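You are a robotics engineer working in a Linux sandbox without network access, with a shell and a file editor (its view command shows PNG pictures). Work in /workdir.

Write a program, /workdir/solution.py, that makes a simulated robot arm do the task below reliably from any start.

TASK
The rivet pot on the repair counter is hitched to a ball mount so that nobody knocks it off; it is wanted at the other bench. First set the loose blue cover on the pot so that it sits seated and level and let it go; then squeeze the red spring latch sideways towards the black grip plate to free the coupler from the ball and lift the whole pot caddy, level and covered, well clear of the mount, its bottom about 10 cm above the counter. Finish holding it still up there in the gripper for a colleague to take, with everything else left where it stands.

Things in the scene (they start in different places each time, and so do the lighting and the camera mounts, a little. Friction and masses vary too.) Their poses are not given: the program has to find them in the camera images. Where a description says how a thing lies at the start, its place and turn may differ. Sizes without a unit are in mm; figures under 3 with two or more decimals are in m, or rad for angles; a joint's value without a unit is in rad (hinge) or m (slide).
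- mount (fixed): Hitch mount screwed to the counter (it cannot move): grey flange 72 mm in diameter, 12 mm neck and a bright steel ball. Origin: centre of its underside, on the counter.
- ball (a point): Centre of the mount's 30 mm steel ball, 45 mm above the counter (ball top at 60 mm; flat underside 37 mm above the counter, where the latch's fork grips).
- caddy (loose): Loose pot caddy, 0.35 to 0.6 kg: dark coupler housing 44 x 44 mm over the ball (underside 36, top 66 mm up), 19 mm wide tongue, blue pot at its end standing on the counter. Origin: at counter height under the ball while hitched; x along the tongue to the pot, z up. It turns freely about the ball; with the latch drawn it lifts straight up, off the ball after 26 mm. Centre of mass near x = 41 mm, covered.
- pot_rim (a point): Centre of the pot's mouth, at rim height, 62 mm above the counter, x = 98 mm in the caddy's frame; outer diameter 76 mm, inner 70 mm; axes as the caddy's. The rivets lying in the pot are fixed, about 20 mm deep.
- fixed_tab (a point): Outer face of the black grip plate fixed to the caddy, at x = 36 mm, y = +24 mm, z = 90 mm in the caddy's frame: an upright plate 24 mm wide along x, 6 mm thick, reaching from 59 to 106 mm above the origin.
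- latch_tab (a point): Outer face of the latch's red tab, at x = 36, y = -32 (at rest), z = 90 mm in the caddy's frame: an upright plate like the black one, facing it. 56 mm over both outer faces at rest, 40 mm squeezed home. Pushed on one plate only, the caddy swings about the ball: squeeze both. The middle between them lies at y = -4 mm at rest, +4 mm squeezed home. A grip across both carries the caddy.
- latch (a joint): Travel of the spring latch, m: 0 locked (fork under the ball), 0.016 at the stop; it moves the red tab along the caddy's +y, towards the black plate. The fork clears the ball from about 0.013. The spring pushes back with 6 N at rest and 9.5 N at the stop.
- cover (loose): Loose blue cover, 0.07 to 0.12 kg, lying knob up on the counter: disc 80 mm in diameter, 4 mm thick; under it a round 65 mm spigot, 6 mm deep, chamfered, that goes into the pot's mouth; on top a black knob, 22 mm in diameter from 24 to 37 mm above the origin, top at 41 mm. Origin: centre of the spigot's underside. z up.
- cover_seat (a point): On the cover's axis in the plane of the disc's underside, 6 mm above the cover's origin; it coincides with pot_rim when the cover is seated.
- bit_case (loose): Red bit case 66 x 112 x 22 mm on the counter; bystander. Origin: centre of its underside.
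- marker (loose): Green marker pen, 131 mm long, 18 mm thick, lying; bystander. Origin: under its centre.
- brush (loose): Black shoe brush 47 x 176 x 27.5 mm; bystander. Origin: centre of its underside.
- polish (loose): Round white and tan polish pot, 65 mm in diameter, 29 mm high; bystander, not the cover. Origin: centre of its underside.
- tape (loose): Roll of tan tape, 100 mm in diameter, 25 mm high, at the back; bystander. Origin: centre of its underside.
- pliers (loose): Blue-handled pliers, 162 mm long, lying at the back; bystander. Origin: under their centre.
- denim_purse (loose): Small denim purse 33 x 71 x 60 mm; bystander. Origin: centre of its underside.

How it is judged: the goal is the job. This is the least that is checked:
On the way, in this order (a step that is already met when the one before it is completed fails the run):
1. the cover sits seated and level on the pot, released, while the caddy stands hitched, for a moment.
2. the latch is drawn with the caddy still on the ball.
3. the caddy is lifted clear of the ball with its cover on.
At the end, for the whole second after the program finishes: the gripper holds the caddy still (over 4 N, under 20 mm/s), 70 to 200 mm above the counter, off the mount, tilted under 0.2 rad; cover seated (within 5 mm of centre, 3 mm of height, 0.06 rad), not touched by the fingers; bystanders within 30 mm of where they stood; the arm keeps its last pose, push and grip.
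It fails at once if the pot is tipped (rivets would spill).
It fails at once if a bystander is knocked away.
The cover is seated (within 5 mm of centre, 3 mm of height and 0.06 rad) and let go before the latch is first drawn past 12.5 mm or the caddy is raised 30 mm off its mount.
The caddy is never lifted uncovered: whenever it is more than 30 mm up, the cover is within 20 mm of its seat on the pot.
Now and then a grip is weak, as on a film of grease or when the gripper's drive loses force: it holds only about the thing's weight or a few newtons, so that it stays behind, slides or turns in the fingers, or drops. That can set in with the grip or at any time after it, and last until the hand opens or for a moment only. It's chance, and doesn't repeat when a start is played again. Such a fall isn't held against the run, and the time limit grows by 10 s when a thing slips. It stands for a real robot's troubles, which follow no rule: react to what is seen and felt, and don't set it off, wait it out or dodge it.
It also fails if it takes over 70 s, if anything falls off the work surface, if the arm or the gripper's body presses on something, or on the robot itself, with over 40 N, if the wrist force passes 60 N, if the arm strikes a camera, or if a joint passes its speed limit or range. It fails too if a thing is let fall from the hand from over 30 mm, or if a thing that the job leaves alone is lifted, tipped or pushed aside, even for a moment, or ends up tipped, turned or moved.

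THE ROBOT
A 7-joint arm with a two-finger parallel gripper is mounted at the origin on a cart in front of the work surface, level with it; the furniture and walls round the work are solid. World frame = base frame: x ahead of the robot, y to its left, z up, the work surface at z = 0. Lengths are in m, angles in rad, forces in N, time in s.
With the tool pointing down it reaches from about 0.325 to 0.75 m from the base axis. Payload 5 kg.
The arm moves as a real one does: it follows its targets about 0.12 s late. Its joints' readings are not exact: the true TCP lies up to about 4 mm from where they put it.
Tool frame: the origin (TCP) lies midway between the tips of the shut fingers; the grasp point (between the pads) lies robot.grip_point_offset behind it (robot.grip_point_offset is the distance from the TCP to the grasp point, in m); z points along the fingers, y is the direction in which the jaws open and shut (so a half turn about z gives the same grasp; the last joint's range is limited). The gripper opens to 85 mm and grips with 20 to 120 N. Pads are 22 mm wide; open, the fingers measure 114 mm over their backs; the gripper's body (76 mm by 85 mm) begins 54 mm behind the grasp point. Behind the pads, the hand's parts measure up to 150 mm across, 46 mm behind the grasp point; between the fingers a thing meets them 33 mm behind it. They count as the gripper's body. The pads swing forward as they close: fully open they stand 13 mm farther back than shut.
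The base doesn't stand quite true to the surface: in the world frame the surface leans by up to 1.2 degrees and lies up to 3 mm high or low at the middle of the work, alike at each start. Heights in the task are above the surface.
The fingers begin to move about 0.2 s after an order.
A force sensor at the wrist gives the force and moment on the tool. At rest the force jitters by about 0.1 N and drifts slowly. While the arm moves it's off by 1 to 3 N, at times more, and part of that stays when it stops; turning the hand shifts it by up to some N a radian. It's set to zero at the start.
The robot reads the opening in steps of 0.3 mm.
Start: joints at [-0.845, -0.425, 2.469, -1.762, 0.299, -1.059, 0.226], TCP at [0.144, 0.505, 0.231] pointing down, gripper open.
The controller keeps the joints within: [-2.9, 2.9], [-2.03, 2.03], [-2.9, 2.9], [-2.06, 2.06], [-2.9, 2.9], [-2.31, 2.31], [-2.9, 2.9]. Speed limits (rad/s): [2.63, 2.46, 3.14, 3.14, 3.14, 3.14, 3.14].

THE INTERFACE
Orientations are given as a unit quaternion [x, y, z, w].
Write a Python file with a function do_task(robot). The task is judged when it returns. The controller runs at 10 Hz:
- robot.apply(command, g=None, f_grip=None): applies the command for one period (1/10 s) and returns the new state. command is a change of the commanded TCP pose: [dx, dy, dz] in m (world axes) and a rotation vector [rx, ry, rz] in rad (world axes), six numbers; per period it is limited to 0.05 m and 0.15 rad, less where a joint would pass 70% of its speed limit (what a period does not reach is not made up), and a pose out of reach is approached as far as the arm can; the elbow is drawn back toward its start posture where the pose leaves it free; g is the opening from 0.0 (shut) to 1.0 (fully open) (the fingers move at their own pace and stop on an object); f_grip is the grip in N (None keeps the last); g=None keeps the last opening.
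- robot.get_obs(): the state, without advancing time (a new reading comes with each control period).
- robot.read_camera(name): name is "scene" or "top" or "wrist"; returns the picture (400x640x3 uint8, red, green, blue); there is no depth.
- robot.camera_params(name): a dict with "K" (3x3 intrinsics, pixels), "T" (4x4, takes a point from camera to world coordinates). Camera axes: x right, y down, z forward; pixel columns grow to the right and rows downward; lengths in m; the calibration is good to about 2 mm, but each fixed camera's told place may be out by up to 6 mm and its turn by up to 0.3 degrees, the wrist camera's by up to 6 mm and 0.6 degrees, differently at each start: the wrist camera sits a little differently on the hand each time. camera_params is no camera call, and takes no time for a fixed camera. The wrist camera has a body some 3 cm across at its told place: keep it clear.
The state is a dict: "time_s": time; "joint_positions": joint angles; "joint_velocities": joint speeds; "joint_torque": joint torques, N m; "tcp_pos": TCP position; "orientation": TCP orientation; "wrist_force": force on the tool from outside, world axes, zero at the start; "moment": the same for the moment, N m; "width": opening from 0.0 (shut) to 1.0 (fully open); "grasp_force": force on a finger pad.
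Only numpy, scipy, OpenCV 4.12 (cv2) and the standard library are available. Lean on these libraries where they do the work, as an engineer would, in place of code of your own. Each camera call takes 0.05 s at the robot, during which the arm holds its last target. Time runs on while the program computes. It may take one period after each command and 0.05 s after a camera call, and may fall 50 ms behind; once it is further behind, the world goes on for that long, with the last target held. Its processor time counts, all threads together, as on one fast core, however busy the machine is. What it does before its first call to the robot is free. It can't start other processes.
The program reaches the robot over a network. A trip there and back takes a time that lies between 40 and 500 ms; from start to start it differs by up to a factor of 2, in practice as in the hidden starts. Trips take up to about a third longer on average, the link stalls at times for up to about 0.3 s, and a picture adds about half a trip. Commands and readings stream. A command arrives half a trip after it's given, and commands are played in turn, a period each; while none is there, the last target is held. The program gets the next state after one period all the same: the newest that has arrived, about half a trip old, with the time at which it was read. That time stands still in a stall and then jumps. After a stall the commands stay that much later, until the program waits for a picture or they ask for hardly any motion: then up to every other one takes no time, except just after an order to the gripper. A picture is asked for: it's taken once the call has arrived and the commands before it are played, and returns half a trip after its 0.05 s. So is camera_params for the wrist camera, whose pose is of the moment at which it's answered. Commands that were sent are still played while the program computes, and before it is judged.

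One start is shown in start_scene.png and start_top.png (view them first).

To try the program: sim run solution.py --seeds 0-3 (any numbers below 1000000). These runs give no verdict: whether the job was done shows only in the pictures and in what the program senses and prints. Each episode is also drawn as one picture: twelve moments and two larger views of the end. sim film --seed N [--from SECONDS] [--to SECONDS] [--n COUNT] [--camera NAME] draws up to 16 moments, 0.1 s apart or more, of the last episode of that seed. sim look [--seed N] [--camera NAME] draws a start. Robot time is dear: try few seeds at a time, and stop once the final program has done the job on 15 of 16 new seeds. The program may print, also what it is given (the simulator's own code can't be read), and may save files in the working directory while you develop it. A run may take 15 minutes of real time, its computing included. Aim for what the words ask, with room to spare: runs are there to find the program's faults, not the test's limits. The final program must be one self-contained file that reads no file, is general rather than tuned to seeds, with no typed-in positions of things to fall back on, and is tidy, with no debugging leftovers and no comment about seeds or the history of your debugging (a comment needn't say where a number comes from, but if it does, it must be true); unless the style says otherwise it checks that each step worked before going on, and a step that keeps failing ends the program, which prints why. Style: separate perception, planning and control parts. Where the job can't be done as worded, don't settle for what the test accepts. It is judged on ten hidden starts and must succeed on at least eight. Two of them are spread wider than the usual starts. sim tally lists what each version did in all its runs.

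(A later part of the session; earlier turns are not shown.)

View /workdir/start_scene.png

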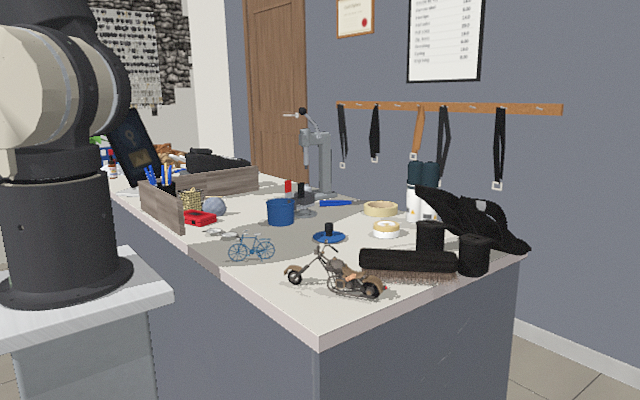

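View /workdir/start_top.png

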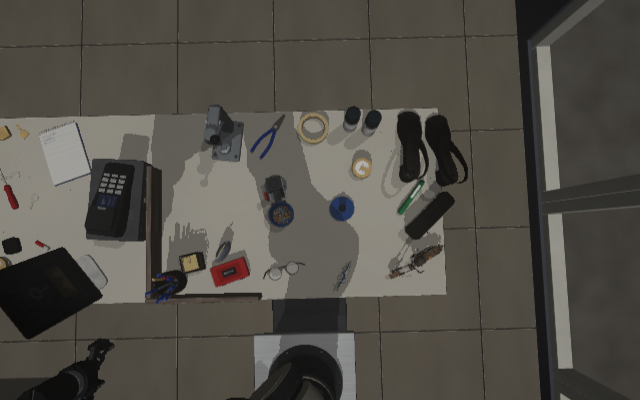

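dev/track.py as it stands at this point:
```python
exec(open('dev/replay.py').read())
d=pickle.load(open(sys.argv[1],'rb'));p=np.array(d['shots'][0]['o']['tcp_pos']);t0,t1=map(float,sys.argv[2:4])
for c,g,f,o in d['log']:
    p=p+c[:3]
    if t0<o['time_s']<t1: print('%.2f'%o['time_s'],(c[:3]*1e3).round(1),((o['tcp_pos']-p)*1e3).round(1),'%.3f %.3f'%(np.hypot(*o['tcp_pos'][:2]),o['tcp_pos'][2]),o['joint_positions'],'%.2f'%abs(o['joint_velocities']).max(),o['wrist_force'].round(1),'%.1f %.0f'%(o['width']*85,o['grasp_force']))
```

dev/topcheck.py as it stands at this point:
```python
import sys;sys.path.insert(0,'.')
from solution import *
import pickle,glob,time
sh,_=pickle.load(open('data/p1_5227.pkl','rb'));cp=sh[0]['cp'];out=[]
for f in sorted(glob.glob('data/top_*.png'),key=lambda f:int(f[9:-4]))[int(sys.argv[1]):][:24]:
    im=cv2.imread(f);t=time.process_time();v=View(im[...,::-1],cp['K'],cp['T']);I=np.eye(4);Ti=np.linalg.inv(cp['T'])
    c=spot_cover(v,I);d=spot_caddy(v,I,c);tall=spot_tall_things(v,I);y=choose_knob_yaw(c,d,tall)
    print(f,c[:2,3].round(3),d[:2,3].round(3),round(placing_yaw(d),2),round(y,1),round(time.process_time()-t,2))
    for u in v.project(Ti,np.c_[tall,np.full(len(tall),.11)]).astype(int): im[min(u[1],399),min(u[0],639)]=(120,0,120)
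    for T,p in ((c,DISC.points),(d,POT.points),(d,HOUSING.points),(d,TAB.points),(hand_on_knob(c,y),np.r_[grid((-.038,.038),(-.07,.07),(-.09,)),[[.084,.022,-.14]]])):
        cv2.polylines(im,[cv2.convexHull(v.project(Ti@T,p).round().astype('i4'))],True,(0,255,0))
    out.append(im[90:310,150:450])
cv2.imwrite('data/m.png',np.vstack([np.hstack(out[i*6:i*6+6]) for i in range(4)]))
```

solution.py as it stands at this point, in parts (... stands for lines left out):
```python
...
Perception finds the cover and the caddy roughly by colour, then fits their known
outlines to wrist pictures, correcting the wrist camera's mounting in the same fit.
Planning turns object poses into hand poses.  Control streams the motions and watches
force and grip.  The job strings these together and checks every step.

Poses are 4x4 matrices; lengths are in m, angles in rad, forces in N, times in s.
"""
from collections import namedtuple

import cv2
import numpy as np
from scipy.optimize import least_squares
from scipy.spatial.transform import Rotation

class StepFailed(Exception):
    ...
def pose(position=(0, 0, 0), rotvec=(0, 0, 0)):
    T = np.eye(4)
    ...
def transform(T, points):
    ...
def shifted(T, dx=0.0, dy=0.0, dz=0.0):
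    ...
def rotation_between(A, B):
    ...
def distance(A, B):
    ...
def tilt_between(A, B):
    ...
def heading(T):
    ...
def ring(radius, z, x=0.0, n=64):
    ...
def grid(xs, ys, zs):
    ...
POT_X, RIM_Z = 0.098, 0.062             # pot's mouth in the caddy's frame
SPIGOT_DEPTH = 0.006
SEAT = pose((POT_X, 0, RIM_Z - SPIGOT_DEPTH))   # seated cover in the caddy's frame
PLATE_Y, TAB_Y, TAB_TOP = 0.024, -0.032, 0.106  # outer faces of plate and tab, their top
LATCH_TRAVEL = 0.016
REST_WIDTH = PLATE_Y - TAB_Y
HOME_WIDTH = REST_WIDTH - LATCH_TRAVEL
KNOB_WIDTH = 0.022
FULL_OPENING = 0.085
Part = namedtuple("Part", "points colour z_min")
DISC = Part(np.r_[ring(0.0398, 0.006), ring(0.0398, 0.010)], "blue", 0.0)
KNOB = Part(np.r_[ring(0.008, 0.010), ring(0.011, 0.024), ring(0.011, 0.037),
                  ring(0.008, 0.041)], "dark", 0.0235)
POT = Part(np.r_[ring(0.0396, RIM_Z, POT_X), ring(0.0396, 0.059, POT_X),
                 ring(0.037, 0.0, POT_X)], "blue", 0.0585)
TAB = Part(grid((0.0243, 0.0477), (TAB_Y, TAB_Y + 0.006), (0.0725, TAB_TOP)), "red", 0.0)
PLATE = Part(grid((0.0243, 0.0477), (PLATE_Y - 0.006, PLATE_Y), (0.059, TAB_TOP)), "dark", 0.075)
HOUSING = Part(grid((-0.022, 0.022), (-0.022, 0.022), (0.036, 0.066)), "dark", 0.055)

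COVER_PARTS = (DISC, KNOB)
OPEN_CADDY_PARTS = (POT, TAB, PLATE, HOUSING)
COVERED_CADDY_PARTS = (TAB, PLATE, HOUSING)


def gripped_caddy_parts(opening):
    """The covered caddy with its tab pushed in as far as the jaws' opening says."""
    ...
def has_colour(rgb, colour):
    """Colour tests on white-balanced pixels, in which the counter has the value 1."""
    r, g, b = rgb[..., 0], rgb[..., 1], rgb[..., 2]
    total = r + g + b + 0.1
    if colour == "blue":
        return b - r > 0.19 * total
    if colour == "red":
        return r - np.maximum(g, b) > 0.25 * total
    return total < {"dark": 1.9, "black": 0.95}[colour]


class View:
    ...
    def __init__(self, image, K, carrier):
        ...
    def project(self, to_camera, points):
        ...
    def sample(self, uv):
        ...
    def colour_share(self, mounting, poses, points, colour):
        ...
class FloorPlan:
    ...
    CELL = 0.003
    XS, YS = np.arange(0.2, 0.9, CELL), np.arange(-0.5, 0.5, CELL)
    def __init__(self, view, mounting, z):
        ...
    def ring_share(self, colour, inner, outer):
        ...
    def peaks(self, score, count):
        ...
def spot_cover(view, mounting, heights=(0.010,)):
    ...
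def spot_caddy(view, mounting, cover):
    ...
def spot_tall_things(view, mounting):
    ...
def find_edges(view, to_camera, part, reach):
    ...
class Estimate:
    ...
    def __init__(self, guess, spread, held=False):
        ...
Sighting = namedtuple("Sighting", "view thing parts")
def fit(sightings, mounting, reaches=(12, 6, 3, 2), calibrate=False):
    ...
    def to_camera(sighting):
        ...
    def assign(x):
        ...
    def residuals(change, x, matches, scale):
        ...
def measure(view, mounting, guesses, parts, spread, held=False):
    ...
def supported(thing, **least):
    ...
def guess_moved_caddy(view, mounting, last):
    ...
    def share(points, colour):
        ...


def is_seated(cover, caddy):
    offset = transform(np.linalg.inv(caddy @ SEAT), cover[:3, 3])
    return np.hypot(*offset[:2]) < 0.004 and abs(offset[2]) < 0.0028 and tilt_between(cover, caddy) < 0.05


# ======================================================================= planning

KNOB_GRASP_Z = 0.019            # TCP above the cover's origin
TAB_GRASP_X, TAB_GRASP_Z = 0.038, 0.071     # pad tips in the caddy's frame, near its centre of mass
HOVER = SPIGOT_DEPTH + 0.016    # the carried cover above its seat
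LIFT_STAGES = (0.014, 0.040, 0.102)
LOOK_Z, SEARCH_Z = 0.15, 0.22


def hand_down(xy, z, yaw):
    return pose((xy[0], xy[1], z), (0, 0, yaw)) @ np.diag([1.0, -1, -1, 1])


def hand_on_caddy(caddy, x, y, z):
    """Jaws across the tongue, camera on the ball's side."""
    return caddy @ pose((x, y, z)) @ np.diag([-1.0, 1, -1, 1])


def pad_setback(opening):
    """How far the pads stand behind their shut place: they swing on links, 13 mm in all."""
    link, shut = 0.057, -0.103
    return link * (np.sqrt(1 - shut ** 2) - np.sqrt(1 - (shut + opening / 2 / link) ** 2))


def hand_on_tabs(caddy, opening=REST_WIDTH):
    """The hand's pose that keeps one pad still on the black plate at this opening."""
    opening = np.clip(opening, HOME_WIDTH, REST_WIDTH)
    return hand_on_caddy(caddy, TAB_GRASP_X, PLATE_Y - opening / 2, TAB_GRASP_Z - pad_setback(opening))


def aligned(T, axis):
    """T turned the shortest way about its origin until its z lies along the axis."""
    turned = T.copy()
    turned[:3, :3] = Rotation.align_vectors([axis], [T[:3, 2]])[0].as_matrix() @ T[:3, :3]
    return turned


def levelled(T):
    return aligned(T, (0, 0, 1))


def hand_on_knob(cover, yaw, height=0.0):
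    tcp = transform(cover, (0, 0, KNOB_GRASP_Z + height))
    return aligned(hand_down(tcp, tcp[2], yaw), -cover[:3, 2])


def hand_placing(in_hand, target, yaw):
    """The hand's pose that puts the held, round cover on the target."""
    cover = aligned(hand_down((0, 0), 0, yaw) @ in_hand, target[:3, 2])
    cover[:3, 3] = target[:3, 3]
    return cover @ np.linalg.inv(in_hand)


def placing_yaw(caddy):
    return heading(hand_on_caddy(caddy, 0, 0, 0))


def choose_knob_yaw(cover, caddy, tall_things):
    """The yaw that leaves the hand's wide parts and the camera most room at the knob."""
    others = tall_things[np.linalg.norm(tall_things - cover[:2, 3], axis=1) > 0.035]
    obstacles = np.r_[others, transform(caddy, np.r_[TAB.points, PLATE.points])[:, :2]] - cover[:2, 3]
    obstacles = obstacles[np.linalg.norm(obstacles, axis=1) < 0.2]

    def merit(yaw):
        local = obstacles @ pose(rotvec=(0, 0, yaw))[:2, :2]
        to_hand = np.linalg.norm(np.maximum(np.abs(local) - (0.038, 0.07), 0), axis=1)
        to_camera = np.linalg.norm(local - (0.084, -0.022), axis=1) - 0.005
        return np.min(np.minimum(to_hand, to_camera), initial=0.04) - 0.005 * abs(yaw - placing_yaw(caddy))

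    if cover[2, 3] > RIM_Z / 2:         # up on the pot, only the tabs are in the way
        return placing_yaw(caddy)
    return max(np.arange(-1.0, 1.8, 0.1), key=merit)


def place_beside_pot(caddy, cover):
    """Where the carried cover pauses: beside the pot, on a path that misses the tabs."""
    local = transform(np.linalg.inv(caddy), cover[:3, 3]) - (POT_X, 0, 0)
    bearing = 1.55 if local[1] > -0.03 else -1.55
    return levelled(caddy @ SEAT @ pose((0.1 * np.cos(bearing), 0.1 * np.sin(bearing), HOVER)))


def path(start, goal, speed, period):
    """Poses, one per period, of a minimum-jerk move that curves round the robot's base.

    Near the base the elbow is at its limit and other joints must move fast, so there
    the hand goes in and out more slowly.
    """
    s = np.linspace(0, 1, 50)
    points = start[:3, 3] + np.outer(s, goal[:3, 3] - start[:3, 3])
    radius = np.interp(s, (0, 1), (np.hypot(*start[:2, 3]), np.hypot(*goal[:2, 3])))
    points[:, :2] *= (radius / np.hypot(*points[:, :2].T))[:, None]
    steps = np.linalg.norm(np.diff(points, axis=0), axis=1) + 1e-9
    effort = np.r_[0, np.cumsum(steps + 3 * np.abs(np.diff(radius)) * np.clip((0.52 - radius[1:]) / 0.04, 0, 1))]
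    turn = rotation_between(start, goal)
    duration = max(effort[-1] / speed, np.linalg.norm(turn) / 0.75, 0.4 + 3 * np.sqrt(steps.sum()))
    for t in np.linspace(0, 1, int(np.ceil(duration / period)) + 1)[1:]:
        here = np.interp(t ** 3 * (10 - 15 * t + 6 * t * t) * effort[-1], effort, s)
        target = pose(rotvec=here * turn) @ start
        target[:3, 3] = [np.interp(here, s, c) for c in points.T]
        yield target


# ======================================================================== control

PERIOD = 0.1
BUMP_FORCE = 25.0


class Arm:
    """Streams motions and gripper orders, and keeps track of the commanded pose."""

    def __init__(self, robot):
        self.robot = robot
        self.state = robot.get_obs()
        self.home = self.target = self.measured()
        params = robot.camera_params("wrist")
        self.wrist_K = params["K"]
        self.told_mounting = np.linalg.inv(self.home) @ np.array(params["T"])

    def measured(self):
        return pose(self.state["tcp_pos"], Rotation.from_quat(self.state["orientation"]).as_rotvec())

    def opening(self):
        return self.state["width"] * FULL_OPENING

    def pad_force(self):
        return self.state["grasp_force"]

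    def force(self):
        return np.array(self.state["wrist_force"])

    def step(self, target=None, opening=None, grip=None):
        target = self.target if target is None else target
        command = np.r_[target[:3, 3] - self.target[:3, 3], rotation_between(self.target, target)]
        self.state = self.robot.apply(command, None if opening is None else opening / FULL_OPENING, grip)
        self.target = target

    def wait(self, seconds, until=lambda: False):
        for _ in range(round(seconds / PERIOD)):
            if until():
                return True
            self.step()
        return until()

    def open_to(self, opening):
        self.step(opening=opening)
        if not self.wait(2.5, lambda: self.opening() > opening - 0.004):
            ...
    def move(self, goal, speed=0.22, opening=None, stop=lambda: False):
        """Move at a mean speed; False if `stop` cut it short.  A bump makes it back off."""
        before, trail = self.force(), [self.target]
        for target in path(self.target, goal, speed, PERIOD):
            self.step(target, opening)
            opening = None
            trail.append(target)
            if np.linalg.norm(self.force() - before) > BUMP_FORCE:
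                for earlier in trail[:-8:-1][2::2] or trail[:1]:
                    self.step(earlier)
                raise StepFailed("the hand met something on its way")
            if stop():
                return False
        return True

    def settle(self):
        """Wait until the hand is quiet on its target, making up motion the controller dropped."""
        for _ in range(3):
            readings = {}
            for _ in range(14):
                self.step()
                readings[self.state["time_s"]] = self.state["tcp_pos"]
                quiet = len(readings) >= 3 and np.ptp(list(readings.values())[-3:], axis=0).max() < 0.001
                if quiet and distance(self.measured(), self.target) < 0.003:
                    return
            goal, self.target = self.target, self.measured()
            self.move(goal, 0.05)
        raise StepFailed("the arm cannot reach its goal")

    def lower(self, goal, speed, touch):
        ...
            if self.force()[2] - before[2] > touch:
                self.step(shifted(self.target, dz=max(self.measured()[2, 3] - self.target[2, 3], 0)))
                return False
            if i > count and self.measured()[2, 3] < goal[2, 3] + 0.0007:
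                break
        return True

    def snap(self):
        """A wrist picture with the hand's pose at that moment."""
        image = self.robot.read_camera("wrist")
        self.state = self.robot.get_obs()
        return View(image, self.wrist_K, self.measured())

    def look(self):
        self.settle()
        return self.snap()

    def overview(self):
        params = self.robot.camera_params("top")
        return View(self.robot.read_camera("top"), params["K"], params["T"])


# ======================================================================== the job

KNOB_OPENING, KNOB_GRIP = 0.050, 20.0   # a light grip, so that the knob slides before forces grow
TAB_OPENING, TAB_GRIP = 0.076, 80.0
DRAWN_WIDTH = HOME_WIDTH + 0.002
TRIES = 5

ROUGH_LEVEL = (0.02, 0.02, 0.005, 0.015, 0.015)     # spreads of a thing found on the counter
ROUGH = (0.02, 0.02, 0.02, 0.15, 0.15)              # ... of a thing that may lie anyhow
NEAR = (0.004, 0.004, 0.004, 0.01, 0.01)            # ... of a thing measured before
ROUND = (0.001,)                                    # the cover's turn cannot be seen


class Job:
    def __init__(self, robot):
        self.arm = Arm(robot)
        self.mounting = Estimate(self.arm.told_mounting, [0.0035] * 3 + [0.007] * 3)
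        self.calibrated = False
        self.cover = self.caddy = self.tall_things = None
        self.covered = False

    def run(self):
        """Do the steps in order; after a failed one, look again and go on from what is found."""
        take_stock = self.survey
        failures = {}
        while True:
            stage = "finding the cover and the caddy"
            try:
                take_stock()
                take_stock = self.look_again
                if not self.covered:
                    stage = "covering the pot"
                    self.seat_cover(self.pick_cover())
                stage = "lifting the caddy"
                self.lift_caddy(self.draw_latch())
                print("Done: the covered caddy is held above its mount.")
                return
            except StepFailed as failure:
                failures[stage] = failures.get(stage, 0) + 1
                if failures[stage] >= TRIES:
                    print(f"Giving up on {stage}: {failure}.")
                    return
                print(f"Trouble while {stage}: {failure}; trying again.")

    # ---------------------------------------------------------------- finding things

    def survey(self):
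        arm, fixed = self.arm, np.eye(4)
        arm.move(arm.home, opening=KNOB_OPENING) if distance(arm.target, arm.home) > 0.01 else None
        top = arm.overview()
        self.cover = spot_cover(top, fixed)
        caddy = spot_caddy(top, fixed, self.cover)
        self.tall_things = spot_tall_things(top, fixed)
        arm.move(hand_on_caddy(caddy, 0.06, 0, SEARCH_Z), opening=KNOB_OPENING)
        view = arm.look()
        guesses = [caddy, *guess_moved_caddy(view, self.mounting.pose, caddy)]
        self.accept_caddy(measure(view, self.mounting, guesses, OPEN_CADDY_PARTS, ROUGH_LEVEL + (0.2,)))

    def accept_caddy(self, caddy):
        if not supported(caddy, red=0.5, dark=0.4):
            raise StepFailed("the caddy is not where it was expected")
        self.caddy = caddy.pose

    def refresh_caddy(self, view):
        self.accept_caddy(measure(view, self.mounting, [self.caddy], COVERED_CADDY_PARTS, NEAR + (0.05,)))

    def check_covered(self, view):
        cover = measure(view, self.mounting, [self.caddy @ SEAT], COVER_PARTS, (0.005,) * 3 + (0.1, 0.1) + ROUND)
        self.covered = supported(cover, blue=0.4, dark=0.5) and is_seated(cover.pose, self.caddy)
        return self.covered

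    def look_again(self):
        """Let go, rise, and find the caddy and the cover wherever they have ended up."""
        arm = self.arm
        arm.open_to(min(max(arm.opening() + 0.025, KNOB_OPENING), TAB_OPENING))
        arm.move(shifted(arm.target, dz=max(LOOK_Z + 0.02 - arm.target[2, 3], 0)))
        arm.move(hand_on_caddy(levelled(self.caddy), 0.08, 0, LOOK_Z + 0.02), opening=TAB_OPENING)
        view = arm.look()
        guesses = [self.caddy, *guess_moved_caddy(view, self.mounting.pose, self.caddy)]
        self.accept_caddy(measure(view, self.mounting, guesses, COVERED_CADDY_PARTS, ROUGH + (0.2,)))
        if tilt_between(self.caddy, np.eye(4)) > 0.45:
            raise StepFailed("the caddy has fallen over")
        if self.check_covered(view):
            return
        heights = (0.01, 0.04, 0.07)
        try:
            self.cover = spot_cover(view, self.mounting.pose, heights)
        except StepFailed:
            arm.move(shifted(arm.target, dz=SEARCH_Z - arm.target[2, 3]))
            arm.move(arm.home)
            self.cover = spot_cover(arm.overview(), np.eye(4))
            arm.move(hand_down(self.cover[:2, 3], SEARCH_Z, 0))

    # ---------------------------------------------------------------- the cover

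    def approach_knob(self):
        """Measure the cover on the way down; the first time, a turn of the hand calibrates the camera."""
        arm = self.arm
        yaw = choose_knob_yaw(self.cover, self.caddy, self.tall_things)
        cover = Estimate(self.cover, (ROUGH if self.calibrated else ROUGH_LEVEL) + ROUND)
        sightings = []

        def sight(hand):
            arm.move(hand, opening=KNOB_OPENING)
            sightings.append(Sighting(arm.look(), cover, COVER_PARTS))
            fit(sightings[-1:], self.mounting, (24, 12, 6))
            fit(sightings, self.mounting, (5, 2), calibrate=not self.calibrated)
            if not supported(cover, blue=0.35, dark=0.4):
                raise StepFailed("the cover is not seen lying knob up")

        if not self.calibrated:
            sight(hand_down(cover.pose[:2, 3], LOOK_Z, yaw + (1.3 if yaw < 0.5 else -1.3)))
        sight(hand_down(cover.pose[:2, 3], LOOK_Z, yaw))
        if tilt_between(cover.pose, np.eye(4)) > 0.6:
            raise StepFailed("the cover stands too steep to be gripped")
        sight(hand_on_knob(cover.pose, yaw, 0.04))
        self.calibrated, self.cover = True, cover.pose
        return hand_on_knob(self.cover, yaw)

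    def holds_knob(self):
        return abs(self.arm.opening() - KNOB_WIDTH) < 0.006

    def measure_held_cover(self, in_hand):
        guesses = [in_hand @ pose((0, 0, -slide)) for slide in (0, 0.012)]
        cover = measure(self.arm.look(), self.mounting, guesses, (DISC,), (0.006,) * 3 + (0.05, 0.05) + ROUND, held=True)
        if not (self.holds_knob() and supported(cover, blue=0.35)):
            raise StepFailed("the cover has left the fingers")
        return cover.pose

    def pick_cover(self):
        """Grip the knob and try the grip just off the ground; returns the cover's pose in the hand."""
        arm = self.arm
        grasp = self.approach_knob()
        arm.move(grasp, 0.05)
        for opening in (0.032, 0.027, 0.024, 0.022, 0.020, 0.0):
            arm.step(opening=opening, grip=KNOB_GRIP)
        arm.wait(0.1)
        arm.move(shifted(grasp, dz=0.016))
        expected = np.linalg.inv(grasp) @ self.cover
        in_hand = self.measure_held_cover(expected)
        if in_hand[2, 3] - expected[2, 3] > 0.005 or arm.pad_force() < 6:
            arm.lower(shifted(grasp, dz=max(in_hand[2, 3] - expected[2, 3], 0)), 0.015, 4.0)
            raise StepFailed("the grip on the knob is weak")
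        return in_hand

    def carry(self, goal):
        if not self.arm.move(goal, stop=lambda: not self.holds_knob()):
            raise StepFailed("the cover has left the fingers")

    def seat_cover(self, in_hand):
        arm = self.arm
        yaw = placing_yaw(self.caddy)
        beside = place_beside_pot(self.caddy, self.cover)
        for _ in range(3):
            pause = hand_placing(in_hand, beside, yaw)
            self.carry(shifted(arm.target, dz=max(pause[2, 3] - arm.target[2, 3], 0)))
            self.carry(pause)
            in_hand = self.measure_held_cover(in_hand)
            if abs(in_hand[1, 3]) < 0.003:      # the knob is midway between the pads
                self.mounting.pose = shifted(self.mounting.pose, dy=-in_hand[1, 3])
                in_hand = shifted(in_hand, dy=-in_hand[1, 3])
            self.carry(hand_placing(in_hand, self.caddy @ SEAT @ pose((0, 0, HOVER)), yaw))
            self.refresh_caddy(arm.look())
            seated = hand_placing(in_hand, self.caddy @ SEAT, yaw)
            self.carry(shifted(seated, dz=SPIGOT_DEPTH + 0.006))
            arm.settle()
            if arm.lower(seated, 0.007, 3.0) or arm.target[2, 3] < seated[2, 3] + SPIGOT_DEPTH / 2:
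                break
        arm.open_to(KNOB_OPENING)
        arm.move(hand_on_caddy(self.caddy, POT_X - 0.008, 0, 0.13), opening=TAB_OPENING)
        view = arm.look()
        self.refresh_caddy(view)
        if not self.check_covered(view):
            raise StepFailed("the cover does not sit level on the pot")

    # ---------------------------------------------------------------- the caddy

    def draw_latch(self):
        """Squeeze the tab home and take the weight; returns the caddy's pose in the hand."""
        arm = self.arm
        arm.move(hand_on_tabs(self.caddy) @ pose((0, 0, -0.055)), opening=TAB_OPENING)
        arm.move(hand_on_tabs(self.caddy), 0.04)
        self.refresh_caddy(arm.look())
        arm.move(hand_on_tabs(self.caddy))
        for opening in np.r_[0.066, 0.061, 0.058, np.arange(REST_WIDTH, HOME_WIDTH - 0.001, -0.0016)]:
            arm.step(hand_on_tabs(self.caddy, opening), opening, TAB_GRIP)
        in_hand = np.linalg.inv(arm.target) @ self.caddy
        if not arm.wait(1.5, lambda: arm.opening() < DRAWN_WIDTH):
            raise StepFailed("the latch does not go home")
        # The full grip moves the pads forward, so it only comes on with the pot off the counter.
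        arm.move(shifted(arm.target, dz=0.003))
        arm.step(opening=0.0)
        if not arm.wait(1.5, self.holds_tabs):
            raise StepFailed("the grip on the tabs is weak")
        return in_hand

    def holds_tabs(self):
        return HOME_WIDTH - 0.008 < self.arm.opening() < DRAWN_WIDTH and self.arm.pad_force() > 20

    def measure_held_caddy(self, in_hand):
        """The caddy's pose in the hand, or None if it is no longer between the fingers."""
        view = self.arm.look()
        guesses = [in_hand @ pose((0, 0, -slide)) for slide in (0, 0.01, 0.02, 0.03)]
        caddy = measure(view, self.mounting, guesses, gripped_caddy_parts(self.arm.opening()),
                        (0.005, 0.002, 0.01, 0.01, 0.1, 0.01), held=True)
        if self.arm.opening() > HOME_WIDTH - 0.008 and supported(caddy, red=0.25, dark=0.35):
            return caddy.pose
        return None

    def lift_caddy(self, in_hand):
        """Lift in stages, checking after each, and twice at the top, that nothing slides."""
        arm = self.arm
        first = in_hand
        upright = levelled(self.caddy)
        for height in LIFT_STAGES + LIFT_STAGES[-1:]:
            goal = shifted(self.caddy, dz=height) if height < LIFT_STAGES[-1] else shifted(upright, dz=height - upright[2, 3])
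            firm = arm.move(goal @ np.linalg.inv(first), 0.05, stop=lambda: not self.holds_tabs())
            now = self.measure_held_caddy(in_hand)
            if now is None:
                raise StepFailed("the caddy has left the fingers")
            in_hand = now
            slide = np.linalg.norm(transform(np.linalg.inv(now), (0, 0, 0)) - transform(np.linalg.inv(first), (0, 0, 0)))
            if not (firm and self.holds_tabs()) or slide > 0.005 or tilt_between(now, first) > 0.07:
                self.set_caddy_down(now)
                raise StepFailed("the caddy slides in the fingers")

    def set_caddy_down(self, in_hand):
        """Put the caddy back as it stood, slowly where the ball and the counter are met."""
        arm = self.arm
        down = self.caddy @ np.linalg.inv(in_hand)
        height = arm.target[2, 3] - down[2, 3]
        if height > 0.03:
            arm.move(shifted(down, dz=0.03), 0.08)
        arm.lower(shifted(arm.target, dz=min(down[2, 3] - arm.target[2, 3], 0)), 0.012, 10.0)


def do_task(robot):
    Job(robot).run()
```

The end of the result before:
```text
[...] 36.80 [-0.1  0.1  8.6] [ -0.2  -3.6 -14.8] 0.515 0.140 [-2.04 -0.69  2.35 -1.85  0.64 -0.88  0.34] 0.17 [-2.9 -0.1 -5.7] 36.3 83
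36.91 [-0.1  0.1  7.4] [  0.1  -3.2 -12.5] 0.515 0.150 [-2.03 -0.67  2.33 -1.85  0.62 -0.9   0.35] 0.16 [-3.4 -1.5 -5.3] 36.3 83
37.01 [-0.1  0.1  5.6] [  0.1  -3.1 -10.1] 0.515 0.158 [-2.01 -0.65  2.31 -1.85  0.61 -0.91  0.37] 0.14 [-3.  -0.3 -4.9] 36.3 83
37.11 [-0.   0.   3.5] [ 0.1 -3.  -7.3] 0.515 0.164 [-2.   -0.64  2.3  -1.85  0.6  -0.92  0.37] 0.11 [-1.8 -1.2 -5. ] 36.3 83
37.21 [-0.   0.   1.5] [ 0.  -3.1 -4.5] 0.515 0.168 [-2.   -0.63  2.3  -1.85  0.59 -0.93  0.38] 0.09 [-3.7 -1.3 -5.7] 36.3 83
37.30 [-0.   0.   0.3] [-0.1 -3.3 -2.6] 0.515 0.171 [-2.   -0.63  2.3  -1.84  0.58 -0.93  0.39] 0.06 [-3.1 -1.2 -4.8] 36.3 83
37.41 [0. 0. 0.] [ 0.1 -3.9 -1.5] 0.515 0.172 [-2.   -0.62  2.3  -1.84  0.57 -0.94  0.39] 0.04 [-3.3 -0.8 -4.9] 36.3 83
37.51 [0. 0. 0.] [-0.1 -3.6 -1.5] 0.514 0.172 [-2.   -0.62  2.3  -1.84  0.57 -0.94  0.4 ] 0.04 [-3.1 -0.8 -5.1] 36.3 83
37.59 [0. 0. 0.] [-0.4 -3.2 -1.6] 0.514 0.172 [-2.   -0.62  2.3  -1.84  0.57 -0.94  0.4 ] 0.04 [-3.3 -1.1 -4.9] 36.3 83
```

```bash
cd /workdir; cat > dev/kin.py <<'E'
exec(open('dev/replay.py').read())
import glob
np.set_printoptions(precision=3)
O=[l[3] for f in glob.glob('data/run_225*.pkl') for l in pickle.load(open(f,'rb'))['log']][::4]
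Q=np.array([o['joint_positions'] for o in O]);P=np.array([o['tcp_pos'] for o in O]);RR=Rotation.from_quat([o['orientation'] for o in O])
def fk(v,Q):
    R=Rotation.identity(len(Q));p=np.zeros((len(Q),3));pts=[]
    for i in range(7):
        p=p+R.apply(v[3*i:3*i+3]);pts.append(p);ax=np.array([0,0,1.]) if i%2==0 else np.array([0,1.,0])
        R=R*Rotation.from_rotvec(np.outer(Q[:,i]*SG[i]+(v[27] if i==0 else 0),ax))
    return p+R.apply(v[21:24]),R*Rotation.from_rotvec(v[24:27]),pts
import itertools
best=None
for sg in itertools.product((1,-1),repeat=3):
  for b in (0,1.57,3.14,-1.57):
    SG=[1,sg[0],1,sg[1],1,sg[2],1]
    def r0(w):
        v=np.zeros(28);v[24:]=w;return (fk(v,Q[::8])[1]*RR[::8].inv()).as_rotvec().ravel()
    s=least_squares(r0,[0,0,.1,b])
    if best is None or s.cost<best[0]-1e-9:best=(s.cost,SG,s.x)
print(best);SG=best[1];v=np.zeros(28);v[24:]=best[2]
def r(v):
    p,R,_=fk(v,Q);return np.r_[(p-P).ravel(),(R*RR.inv()).as_rotvec().ravel(),1e-3*v[:24]]
s=least_squares(r,v);v=s.x;print(s.fun.std(),v[:24].reshape(-1,3),v[24:]);pickle.dump((v,SG),open('data/kin.pkl','wb'))
E
python3 dev/kin.py
```

```text
(np.float64(1.827834319634857e-20), [1, 1, 1, -1, 1, -1, 1], array([ 0.   ,  0.   ,  3.142, -0.   ]))
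1.803128394881473e-05 [[ 0.     0.     0.181]
 [-0.     0.055  0.181]
 [-0.     0.055  0.211]
 [-0.    -0.048  0.211]
 [-0.    -0.048  0.17 ]
 [ 0.    -0.035  0.17 ]
 [-0.    -0.035  0.186]
 [-0.     0.     0.186]] [ 0.    -0.     3.142 -0.   ]
```

```bash
cd /workdir; python3 - <<'E'
s=open('solution.py').read()
head=s[:s.index('# ======================================================================= planning')]
head=head.replace('{"dark": 1.9,','{"dark": 2.1,')
ctl=s[s.index('# ======================================================================== control'):s.index('# ======================================================================== the job')]
plan='''# ======================================================================= planning

KNOB_MIDDLE_Z = 0.0305          # in the cover's frame
KNOB_GRASP_DEPTH = 0.011        # the fingertips pass the knob's middle by this much
TAB_GRASP_X, TAB_GRASP_Z = 0.038, 0.089     # the pads' middle, near the caddy's centre of mass
PAD_MIDDLE = 0.018              # behind the fingertips
HOVER = SPIGOT_DEPTH + 0.016    # the carried cover above its seat
LIFT_STAGES = (0.014, 0.040, 0.102)
LOOK_Z, SEARCH_Z = 0.15, 0.22

WRIST_LENGTH = 0.372            # from the TCP back to the wrist's centre
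WRIST_RANGE = (0.48, 0.73)      # from the base axis; any nearer, the elbow swings low over the counter
LEANS = np.arange(0, 0.36, 0.05)


def wrist_radius(hand):
    return np.hypot(*transform(hand, (0, 0, -WRIST_LENGTH))[:2])


def wrist_strain(hand):
    return abs(wrist_radius(hand) - np.clip(wrist_radius(hand), *WRIST_RANGE))


def leaning(hand, lean):
    """The hand turned about its jaws' axis, the wrist going to the camera's side."""
    return hand @ pose(rotvec=(0, -lean, 0))


def easiest_lean(hand, most=LEANS[-1]):
    return min(LEANS[LEANS <= most], key=lambda lean: wrist_strain(leaning(hand, lean)) + 0.02 * lean)


def eased(hand):
    return leaning(hand, easiest_lean(hand))


def hand_down(xy, z, yaw):
    return pose((xy[0], xy[1], z), (0, 0, yaw)) @ np.diag([1.0, -1, -1, 1])


def hand_on_caddy(caddy, x, y, z):
    """Jaws across the tongue, camera on the ball's side."""
    return caddy @ pose((x, y, z)) @ np.diag([-1.0, 1, -1, 1])


def hand_viewing_caddy(caddy, z):
    return eased(hand_on_caddy(caddy, 0.075, 0, z))


def pad_setback(opening):
    """How far the pads stand behind their shut place: they swing on links, 13 mm in all."""
    link, shut = 0.057, -0.103
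    return link * (np.sqrt(1 - shut ** 2) - np.sqrt(1 - (shut + opening / 2 / link) ** 2))


def tab_lean(caddy):
    return easiest_lean(hand_on_caddy(caddy, TAB_GRASP_X, 0, TAB_GRASP_Z), most=0.21)


def hand_on_tabs(caddy, lean, opening=REST_WIDTH):
    """The hand's pose that keeps one pad still on the black plate at this opening."""
    opening = np.clip(opening, HOME_WIDTH, REST_WIDTH)
    middle = leaning(hand_on_caddy(caddy, TAB_GRASP_X, PLATE_Y - opening / 2, TAB_GRASP_Z), lean)
    return middle @ pose((0, 0, PAD_MIDDLE + pad_setback(opening)))


def aligned(T, axis):
    """T turned the shortest way about its origin until its z lies along the axis."""
    turned = T.copy()
    turned[:3, :3] = Rotation.align_vectors([axis], [T[:3, 2]])[0].as_matrix() @ T[:3, :3]
    return turned


def levelled(T):
    return aligned(T, (0, 0, 1))


def hand_on_knob(cover, yaw, lean):
    knob = transform(cover, (0, 0, KNOB_MIDDLE_Z))
    return leaning(aligned(hand_down(knob, knob[2], yaw), -cover[:3, 2]), lean) @ pose((0, 0, KNOB_GRASP_DEPTH))


def hand_placing(in_hand, target, yaw):
    """The hand's pose that puts the held, round cover on the target."""
    cover = aligned(hand_down((0, 0), 0, yaw) @ in_hand, target[:3, 2])
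    cover[:3, 3] = target[:3, 3]
    return cover @ np.linalg.inv(in_hand)


def placing_yaw(caddy):
    return heading(hand_on_caddy(caddy, 0, 0, 0))


def place_beside_pot(caddy, cover):
    """Where the carried cover pauses: beside the pot, on a path that misses the tabs."""
    side = 1 if transform(np.linalg.inv(caddy), cover[:3, 3])[1] > -0.03 else -1
    return levelled(caddy @ SEAT @ pose((0, 0.1 * side, HOVER)))


def choose_knob_grasp(cover, caddy, tall_things):
    """Yaw and lean that leave room for the hand and suit the arm both here and at the pot."""
    others = tall_things[np.linalg.norm(tall_things - cover[:2, 3], axis=1) > 0.035]
    obstacles = np.r_[others, transform(caddy, np.r_[TAB.points, PLATE.points])[:, :2]] - cover[:2, 3]
    obstacles = obstacles[np.linalg.norm(obstacles, axis=1) < 0.22]
    final_yaw = placing_yaw(caddy)
    strain_at_pot = {lean: max(wrist_strain(hand_on_knob(place, final_yaw, lean))
                               for place in (caddy @ SEAT, place_beside_pot(caddy, cover))) for lean in LEANS}

    def merit(grasp):
        yaw, lean = grasp
        local = obstacles @ pose(rotvec=(0, 0, yaw))[:2, :2]
        to_hand = np.linalg.norm(np.maximum(np.abs(local - (0.08 * lean, 0)) - (0.038, 0.07), 0), axis=1)
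        to_camera = np.linalg.norm(local - (0.084 + 0.13 * lean, -0.022), axis=1) - 0.005
        room = np.min(np.minimum(to_hand, to_camera), initial=0.04)
        strain = wrist_strain(leaning(hand_down(cover[:2, 3], 0, yaw), lean)) + strain_at_pot[lean]
        return room - 0.6 * strain - 0.02 * lean - 0.005 * abs(yaw - final_yaw)

    on_pot = cover[2, 3] > RIM_Z / 2
    yaws = [final_yaw] if on_pot else np.arange(-1.2, 1.8, 0.1)
    return max(((yaw, lean) for yaw in yaws for lean in LEANS), key=merit)


def path(start, goal, speed, period):
    """Poses, one per period, of a minimum-jerk move that curves round the robot's base.

    With the wrist near the base other joints must move fast, so there it goes more slowly.
    """
    turn, chord = rotation_between(start, goal), goal[:3, 3] - start[:3, 3]
    length = np.linalg.norm(chord)
    cramped = abs(max(WRIST_RANGE[0] - wrist_radius(start), 0) - max(WRIST_RANGE[0] - wrist_radius(goal), 0))
    duration = max(length / speed, np.linalg.norm(turn) / 0.75, 0.4 + 3 * np.sqrt(length)) + cramped / 0.03
    for t in np.linspace(0, 1, int(np.ceil(duration / period)) + 1)[1:]:
        s = t ** 3 * (10 - 15 * t + 6 * t * t)
        target = pose(rotvec=s * turn) @ start
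        target[:3, 3] = start[:3, 3] + s * chord
        radius = (1 - s) * np.hypot(*start[:2, 3]) + s * np.hypot(*goal[:2, 3])
        target[:2, 3] *= radius / np.hypot(*target[:2, 3])
        yield target


'''
ctl=ctl.replace('''    def settle(self):''','''    def rise_to(self, z, **options):
        return self.target[2, 3] >= z or self.move(shifted(self.target, dz=z - self.target[2, 3]), **options)

    def settle(self):''').replace('''    def snap(self):
        """A wrist picture with the hand's pose at that moment."""
''','''    def look(self):
        """A wrist picture from a quiet hand, with the hand's pose at that moment."""
        self.settle()
''').replace('''    def look(self):
        self.settle()
        return self.snap()

''','').replace('''    def overview(self):
''','''    def overview(self):
        """A picture from the top camera, with the arm out of its way."""
        if distance(self.target, self.home) > 0.01:
            self.rise_to(SEARCH_Z)
            self.move(self.home)
''').replace('''                for earlier in trail[:-8:-1][2::2] or trail[:1]:
                    self.step(earlier)
''','''                for earlier in reversed(trail[-8:-1]):
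                    self.step(earlier)
''')
job='''# ======================================================================== the job

KNOB_OPENING, KNOB_GRIP = 0.050, 20.0   # a light grip, so that the knob slides before forces grow
TAB_OPENING, TAB_GRIP = 0.076, 80.0
DRAWN_WIDTH = HOME_WIDTH + 0.002
EMPTY_WIDTH = HOME_WIDTH - 0.010        # any narrower, the tabs are not between the pads
TRIES = 5

# Spreads of first guesses: along x, y, z, then about x, y, z.
ROUGH_LEVEL = (0.02, 0.02, 0.005, 0.015, 0.015)     # a thing spotted standing on the counter
ROUGH = (0.02, 0.02, 0.02, 0.15, 0.15)              # a thing that may lie anyhow
NEAR = (0.004, 0.004, 0.004, 0.01, 0.01)            # a thing measured before
ROUND = (0.001,)                                    # the cover's turn cannot be seen
LOOSE_COVER = (0.006, 0.006, 0.006, 0.08, 0.08) + ROUND
SLIDING_CADDY = (0.005, 0.002, 0.01, 0.01, 0.1, 0.01)
MOUNTING = (0.0035, 0.0035, 0.0035, 0.007, 0.007, 0.007)


def slippage(in_hand, earlier):
    """How far the fingertips have slid over a held thing, and how far it has turned."""
    return distance(np.linalg.inv(in_hand), np.linalg.inv(earlier)), tilt_between(in_hand, earlier)


class Job:
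    def __init__(self, robot):
        self.arm = Arm(robot)
        self.mounting = Estimate(self.arm.told_mounting, MOUNTING)
        self.calibrated = False
        self.cover = self.caddy = self.tall_things = None
        self.covered = False

    def run(self):
        """Do the steps in order; after a failed one, look again and go on from what is found."""
        take_stock = self.survey
        failures = Counter()
        while True:
            stage = "finding the cover and the caddy"
            try:
                take_stock()
                take_stock = self.look_again
                if not self.covered:
                    stage = "covering the pot"
                    self.cover_pot()
                stage = "lifting the caddy"
                self.lift_caddy(self.draw_latch())
                print("Done: the covered caddy is held above its mount.")
                return
            except StepFailed as failure:
                failures[stage] += 1
                if failures[stage] >= TRIES:
                    print(f"Giving up on {stage}: {failure}.")
                    return
                print(f"Trouble while {stage}: {failure}; trying again.")

    # ---------------------------------------------------------------- finding things

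    def survey(self):
        arm = self.arm
        top = arm.overview()
        self.cover = spot_cover(top, FIXED)
        self.caddy = spot_caddy(top, FIXED, self.cover)
        self.tall_things = spot_tall_things(top, FIXED)
        arm.move(hand_viewing_caddy(self.caddy, SEARCH_Z), opening=KNOB_OPENING)
        self.search_caddy(arm.look(), OPEN_CADDY_PARTS, ROUGH_LEVEL)

    def measure_caddy(self, view, guesses, parts, spread):
        caddy = measure(view, self.mounting, guesses, parts, spread)
        if not supported(caddy, red=0.5, dark=0.4):
            raise StepFailed("the caddy is not where it was expected")
        self.caddy = caddy.pose

    def search_caddy(self, view, parts, spread):
        self.measure_caddy(view, guess_moved_caddy(view, self.mounting.pose, self.caddy), parts, spread + (0.2,))

    def refresh_caddy(self, view):
        self.measure_caddy(view, [self.caddy], COVERED_CADDY_PARTS, NEAR + (0.05,))

    def check_covered(self, view):
        cover = measure(view, self.mounting, [self.caddy @ SEAT], COVER_PARTS, LOOSE_COVER)
        self.covered = supported(cover, blue=0.4, dark=0.5) and is_seated(cover.pose, self.caddy)
        return self.covered

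    def look_again(self):
        """Let go, rise, and find the caddy and the cover wherever they have ended up."""
        arm = self.arm
        arm.open_to(TAB_OPENING if arm.opening() > EMPTY_WIDTH else KNOB_OPENING)
        arm.rise_to(LOOK_Z)
        arm.move(hand_viewing_caddy(levelled(self.caddy), LOOK_Z + 0.02), opening=TAB_OPENING)
        view = arm.look()
        self.search_caddy(view, COVERED_CADDY_PARTS, ROUGH)
        if tilt_between(self.caddy, np.eye(4)) > 0.5:
            raise StepFailed("the caddy has fallen over")
        if self.check_covered(view):
            return
        try:
            self.cover = spot_cover(view, self.mounting.pose, heights=(0.01, 0.04, 0.07))
        except StepFailed:
            self.cover = spot_cover(arm.overview(), FIXED, heights=(0.01, 0.07))
            arm.move(eased(hand_down(self.cover[:2, 3], SEARCH_Z, 0)))

    # ---------------------------------------------------------------- the cover

    def cover_pot(self):
        arm = self.arm
        grasp = self.approach_knob()
        self.grip_knob(grasp)
        try:
            self.seat_cover(self.try_knob_grip(grasp))
        except StepFailed:
            if self.holds_knob():
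                self.put_cover_back(grasp)
            raise
        arm.open_to(KNOB_OPENING)
        arm.rise_to(TAB_TOP + 0.005)
        arm.move(hand_viewing_caddy(self.caddy, 0.135), opening=TAB_OPENING)
        view = arm.look()
        self.refresh_caddy(view)
        if not self.check_covered(view):
            raise StepFailed("the cover does not sit level on the pot")

    def approach_knob(self):
        """Measure the cover on the way down; the first time, a turn of the hand calibrates the camera."""
        arm = self.arm
        yaw, lean = choose_knob_grasp(self.cover, self.caddy, self.tall_things)
        cover = Estimate(self.cover, (ROUGH if self.calibrated else ROUGH_LEVEL) + ROUND)
        sightings = []

        def sight(hand):
            arm.move(hand, opening=KNOB_OPENING)
            sightings.append(Sighting(arm.look(), cover, COVER_PARTS))
            fit(sightings[-1:], self.mounting, (24, 12, 6))
            fit(sightings, self.mounting, (5, 2), calibrate=not self.calibrated)
            if not supported(cover, blue=0.35, dark=0.4):
                raise StepFailed("the cover is not seen lying knob up")

        above = leaning(hand_down(cover.pose[:2, 3], LOOK_Z, yaw), lean)
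        if not self.calibrated:
            sight(above @ pose(rotvec=(0, 0, -1.3 if yaw < 0.5 else 1.3)))
        sight(leaning(hand_down(cover.pose[:2, 3], LOOK_Z, yaw), lean))
        if tilt_between(cover.pose, np.eye(4)) > 0.6:
            raise StepFailed("the cover stands too steep to be gripped")
        sight(shifted(hand_on_knob(cover.pose, yaw, lean), dz=0.04))
        self.calibrated, self.cover = True, cover.pose
        return hand_on_knob(self.cover, yaw, lean)

    def grip_knob(self, grasp):
        self.arm.move(grasp, 0.05)
        for opening in (0.032, 0.027, 0.024, 0.022, 0.020, 0.0, 0.0):
            self.arm.step(opening=opening, grip=KNOB_GRIP)

    def holds_knob(self):
        return abs(self.arm.opening() - KNOB_WIDTH) < 0.006

    def measure_held_cover(self, in_hand):
        guesses = [in_hand @ pose((0, 0, -slide)) for slide in (0, 0.012)]
        cover = measure(self.arm.look(), self.mounting, guesses, (DISC,), LOOSE_COVER, held=True)
        if not (self.holds_knob() and supported(cover, blue=0.35)):
            raise StepFailed("the cover is not seen in the fingers")
        return cover.pose

    def try_knob_grip(self, grasp):
        """Check the grip with the cover just off the ground; returns its pose in the hand."""
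        self.arm.move(shifted(grasp, dz=0.016))
        expected = np.linalg.inv(grasp) @ self.cover
        in_hand = self.measure_held_cover(expected)
        if slippage(in_hand, expected)[0] > 0.007 or self.arm.pad_force() < KNOB_GRIP / 3:
            raise StepFailed("the grip on the knob is weak")
        return in_hand

    def carry(self, goal):
        if not self.arm.move(goal, stop=lambda: not self.holds_knob()):
            raise StepFailed("the cover has left the fingers")

    def seat_cover(self, in_hand):
        """Carry the cover over the pot and lower it until the spigot is in the mouth."""
        arm = self.arm
        yaw = placing_yaw(self.caddy)
        beside = place_beside_pot(self.caddy, self.cover)
        for _ in range(3):
            pause = hand_placing(in_hand, beside, yaw)
            arm.rise_to(pause[2, 3], stop=lambda: not self.holds_knob())
            self.carry(pause)
            in_hand = self.measure_held_cover(in_hand)
            off_centre = transform(in_hand, (0, 0, KNOB_MIDDLE_Z))[1]
            if abs(off_centre) < 0.003:     # the knob is midway between the pads, so this is camera error
                self.mounting.pose = shifted(self.mounting.pose, dy=-off_centre)
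                in_hand = shifted(in_hand, dy=-off_centre)
            self.carry(hand_placing(in_hand, self.caddy @ SEAT @ pose((0, 0, HOVER)), yaw))
            self.refresh_caddy(arm.look())
            seated = hand_placing(in_hand, self.caddy @ SEAT, yaw)
            self.carry(shifted(seated, dz=SPIGOT_DEPTH + 0.006))
            arm.settle()
            if arm.lower(seated, 0.007, 3.0) or arm.target[2, 3] < seated[2, 3] + SPIGOT_DEPTH / 2:
                return
        raise StepFailed("the spigot does not enter the pot")

    def put_cover_back(self, grasp):
        arm = self.arm
        if distance(arm.target, grasp) > 0.03:
            arm.rise_to(TAB_TOP + KNOB_MIDDLE_Z)
            arm.move(shifted(grasp, dz=arm.target[2, 3] - grasp[2, 3]))
            arm.move(shifted(grasp, dz=0.02))
        arm.lower(grasp, 0.015, 4.0)

    # ---------------------------------------------------------------- the caddy

    def draw_latch(self):
        """Squeeze the tab home and take the weight; returns the caddy's pose in the hand."""
        arm = self.arm
        lean = tab_lean(self.caddy)
        arm.move(shifted(hand_on_tabs(self.caddy, lean), dz=0.055), opening=TAB_OPENING)
        arm.move(hand_on_tabs(self.caddy, lean), 0.04)
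        self.refresh_caddy(arm.look())
        arm.move(hand_on_tabs(self.caddy, lean))
        for opening in np.r_[0.066, 0.061, 0.058, np.linspace(REST_WIDTH, HOME_WIDTH, 11)]:
            arm.step(hand_on_tabs(self.caddy, lean, opening), opening, TAB_GRIP)
        in_hand = np.linalg.inv(arm.target) @ self.caddy
        if not arm.wait(1.5, lambda: arm.opening() < DRAWN_WIDTH):
            raise StepFailed("the latch does not go home")
        # The full grip moves the pads forward, so it only comes on with the pot off the counter.
        arm.move(shifted(arm.target, dz=0.003))
        arm.step(opening=0.0)
        if not arm.wait(1.5, self.holds_tabs):
            raise StepFailed("the grip on the tabs is weak")
        return in_hand

    def holds_tabs(self):
        return EMPTY_WIDTH < self.arm.opening() < DRAWN_WIDTH and self.arm.pad_force() > TAB_GRIP / 4

    def measure_held_caddy(self, in_hand):
        view = self.arm.look()
        guesses = [in_hand @ pose((0, 0, -slide)) for slide in (0, 0.01, 0.02, 0.03)]
        parts = gripped_caddy_parts(self.arm.opening())
        caddy = measure(view, self.mounting, guesses, parts, SLIDING_CADDY, held=True)
        if self.arm.opening() < EMPTY_WIDTH or not supported(caddy, red=0.25, dark=0.35):
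            raise StepFailed("the caddy is not seen in the fingers")
        return caddy.pose

    def lift_caddy(self, gripped):
        """Lift in stages, checking after each, and twice at the top, that nothing slides."""
        arm = self.arm
        top = levelled(self.caddy)
        top[2, 3] = LIFT_STAGES[-1]
        stages = [shifted(self.caddy, dz=height) for height in LIFT_STAGES[:-1]] + [top, top]
        in_hand = gripped
        try:
            for stage in stages:
                firm = arm.move(stage @ np.linalg.inv(gripped), 0.05, stop=lambda: not self.holds_tabs())
                previous, in_hand = in_hand, self.measure_held_caddy(in_hand)
                slide, turn = slippage(in_hand, gripped)
                if not (firm and self.holds_tabs()) or slide > 0.006 or turn > 0.08:
                    raise StepFailed("the caddy has slid in the fingers")
            slide, turn = slippage(in_hand, previous)
            if slide > 0.002 or turn > 0.03:
                raise StepFailed("the caddy creeps in the fingers")
        except StepFailed:
            if arm.opening() > EMPTY_WIDTH:
                self.set_caddy_down(in_hand)
            raise

    def set_caddy_down(self, in_hand):
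        """Put the caddy back as it stood, slowly where the ball and the counter are met."""
        arm = self.arm
        down = self.caddy @ np.linalg.inv(in_hand)
        if arm.target[2, 3] - down[2, 3] > 0.03:
            arm.move(shifted(down, dz=0.03), 0.08)
        arm.lower(shifted(arm.target, dz=min(down[2, 3] - arm.target[2, 3], 0)), 0.012, 10.0)


def do_task(robot):
    Job(robot).run()
'''
head=head.replace("from collections import namedtuple","from collections import Counter, namedtuple")
head=head.replace('''COVER_PARTS = (DISC''','''FIXED = np.eye(4)       # the mounting of a camera whose own pose is known
COVER_PARTS = (DISC''')
open('solution.py','w').write(head+plan+ctl+job)
E
python3 - <<'E'
exec(open('dev/replay.py').read())
import glob
sh,_=pickle.load(open('data/p1_5227.pkl','rb'));cp=sh[0]['cp']
for f in sorted(glob.glob('data/top_*.png'),key=lambda f:int(f[9:-4])):
    im=cv2.imread(f);v=View(im[...,::-1],cp['K'],cp['T']);I=np.eye(4)
    c=spot_cover(v,I);d=spot_caddy(v,I,c);tall=spot_tall_things(v,I);t=time.process_time();y,l=choose_knob_grasp(c,d,tall)
    print(f,c[:2,3],d[:2,3],'%.2f yaw %.1f lean %.2f r_pick %.3f r_bes %.3f r_seat %.3f tab %.2f %.3f  %.2fs'%(placing_yaw(d),y,l,wrist_radius(hand_on_knob(c,y,l)),wrist_radius(hand_on_knob(place_beside_pot(d,c),placing_yaw(d),l)),wrist_radius(hand_on_knob(d@SEAT,placing_yaw(d),l)),tab_lean(d),wrist_radius(hand_on_tabs(d,tab_lean(d))),time.process_time()-t))
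E
```

```text
data/top_4.png [ 0.5  -0.15] [0.51 0.15] -0.34 yaw -0.3 lean 0.30 r_pick 0.628 r_bes 0.491 r_seat 0.542 tab 0.00 0.507  0.05s
data/top_5.png [ 0.55 -0.13] [0.55 0.1 ] 0.09 yaw 0.1 lean 0.10 r_pick 0.598 r_bes 0.494 r_seat 0.493 tab 0.00 0.518  0.05s
data/top_6.png [ 0.6  -0.13] [0.49 0.16] -0.22 yaw -0.2 lean 0.30 r_pick 0.722 r_bes 0.484 r_seat 0.527 tab 0.00 0.490  0.05s
data/top_7.png [ 0.52 -0.13] [0.51 0.2 ] 0.18 yaw 0.2 lean 0.15 r_pick 0.589 r_bes 0.496 r_seat 0.507 tab 0.00 0.514  0.04s
data/top_8.png [ 0.53 -0.04] [0.56 0.18] 0.00 yaw 0.0 lean 0.05 r_pick 0.552 r_bes 0.488 r_seat 0.514 tab 0.00 0.555  0.03s
data/top_9.png [ 0.5  -0.25] [0.6  0.09] 0.45 yaw 1.3 lean 0.35 r_pick 0.553 r_bes 0.664 r_seat 0.628 tab 0.00 0.566  0.07s
data/top_10.png [ 0.52 -0.23] [0.62 0.04] -0.43 yaw 1.0 lean 0.10 r_pick 0.571 r_bes 0.524 r_seat 0.569 tab 0.00 0.592  0.07s
data/top_11.png [ 0.52 -0.27] [0.57 0.11] -0.22 yaw 1.7 lean 0.35 r_pick 0.522 r_bes 0.575 r_seat 0.606 tab 0.00 0.549  0.08s
data/top_12.png [ 0.48 -0.23] [0.63 0.15] -0.22 yaw 1.6 lean 0.25 r_pick 0.495 r_bes 0.604 r_seat 0.642 tab 0.00 0.618  0.06s
data/top_13.png [ 0.48 -0.13] [0.64 0.15] -0.58 yaw -0.6 lean 0.00 r_pick 0.494 r_bes 0.515 r_seat 0.591 tab 0.00 0.632  0.04s
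data/top_14.png [ 0.49 -0.1 ] [0.59 0.08] 0.27 yaw 0.2 lean 0.00 r_pick 0.504 r_bes 0.526 r_seat 0.500 tab 0.00 0.558  0.04s
data/top_15.png [ 0.38 -0.25] [0.56 0.05] -0.13 yaw -0.3 lean 0.10 r_pick 0.494 r_bes 0.491 r_seat 0.507 tab 0.00 0.531  0.05s
data/top_16.png [ 0.5  -0.14] [0.55 0.15] 0.42 yaw 0.6 lean 0.05 r_pick 0.528 r_bes 0.522 r_seat 0.495 tab 0.00 0.536  0.04s
data/top_17.png [ 0.47 -0.13] [0.55 0.17] 0.00 yaw 0.0 lean 0.10 r_pick 0.526 r_bes 0.492 r_seat 0.515 tab 0.00 0.539  0.04s
data/top_18.png [ 0.47 -0.19] [ 0.68 -0.01] 0.33 yaw 0.4 lean 0.00 r_pick 0.507 r_bes 0.632 r_seat 0.586 tab 0.00 0.640  0.05s
data/top_19.png [ 0.57 -0.15] [0.51 0.14] 0.15 yaw 0.1 lean 0.15 r_pick 0.640 r_bes 0.486 r_seat 0.489 tab 0.00 0.496  0.05s
data/top_20.png [ 0.43 -0.2 ] [0.56 0.02] 0.57 yaw 0.6 lean 0.05 r_pick 0.483 r_bes 0.559 r_seat 0.495 tab 0.00 0.527  0.05s
data/top_21.png [ 0.44 -0.12] [0.5  0.07] -0.28 yaw -0.3 lean 0.30 r_pick 0.563 r_bes 0.479 r_seat 0.511 tab 0.05 0.487  0.04s
data/top_22.png [ 0.54 -0.16] [0.59 0.18] 0.39 yaw 0.4 lean 0.00 r_pick 0.563 r_bes 0.543 r_seat 0.522 tab 0.00 0.581  0.05s
data/top_23.png [ 0.64 -0.18] [0.62 0.2 ] -0.37 yaw 1.1 lean 0.00 r_pick 0.663 r_bes 0.513 r_seat 0.579 tab 0.00 0.625  0.07s
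data/top_24.png [ 0.58 -0.18] [0.65 0.05] 0.51 yaw 0.5 lean 0.00 r_pick 0.603 r_bes 0.620 r_seat 0.566 tab 0.00 0.618  0.06s
data/top_25.png [ 0.41 -0.19] [0.64 0.2 ] 0.24 yaw 1.0 lean 0.35 r_pick 0.482 r_bes 0.695 r_seat 0.694 tab 0.00 0.631  0.04s
data/top_26.png [ 0.56 -0.22] [0.56 0.09] 0.12 yaw 1.5 lean 0.05 r_pick 0.593 r_bes 0.494 r_seat 0.489 tab 0.00 0.531  0.07s
data/top_27.png [ 0.67 -0.12] [0.54 0.03] 0.33 yaw 0.4 lean 0.10 r_pick 0.713 r_bes 0.517 r_seat 0.477 tab 0.00 0.499  0.06s
```

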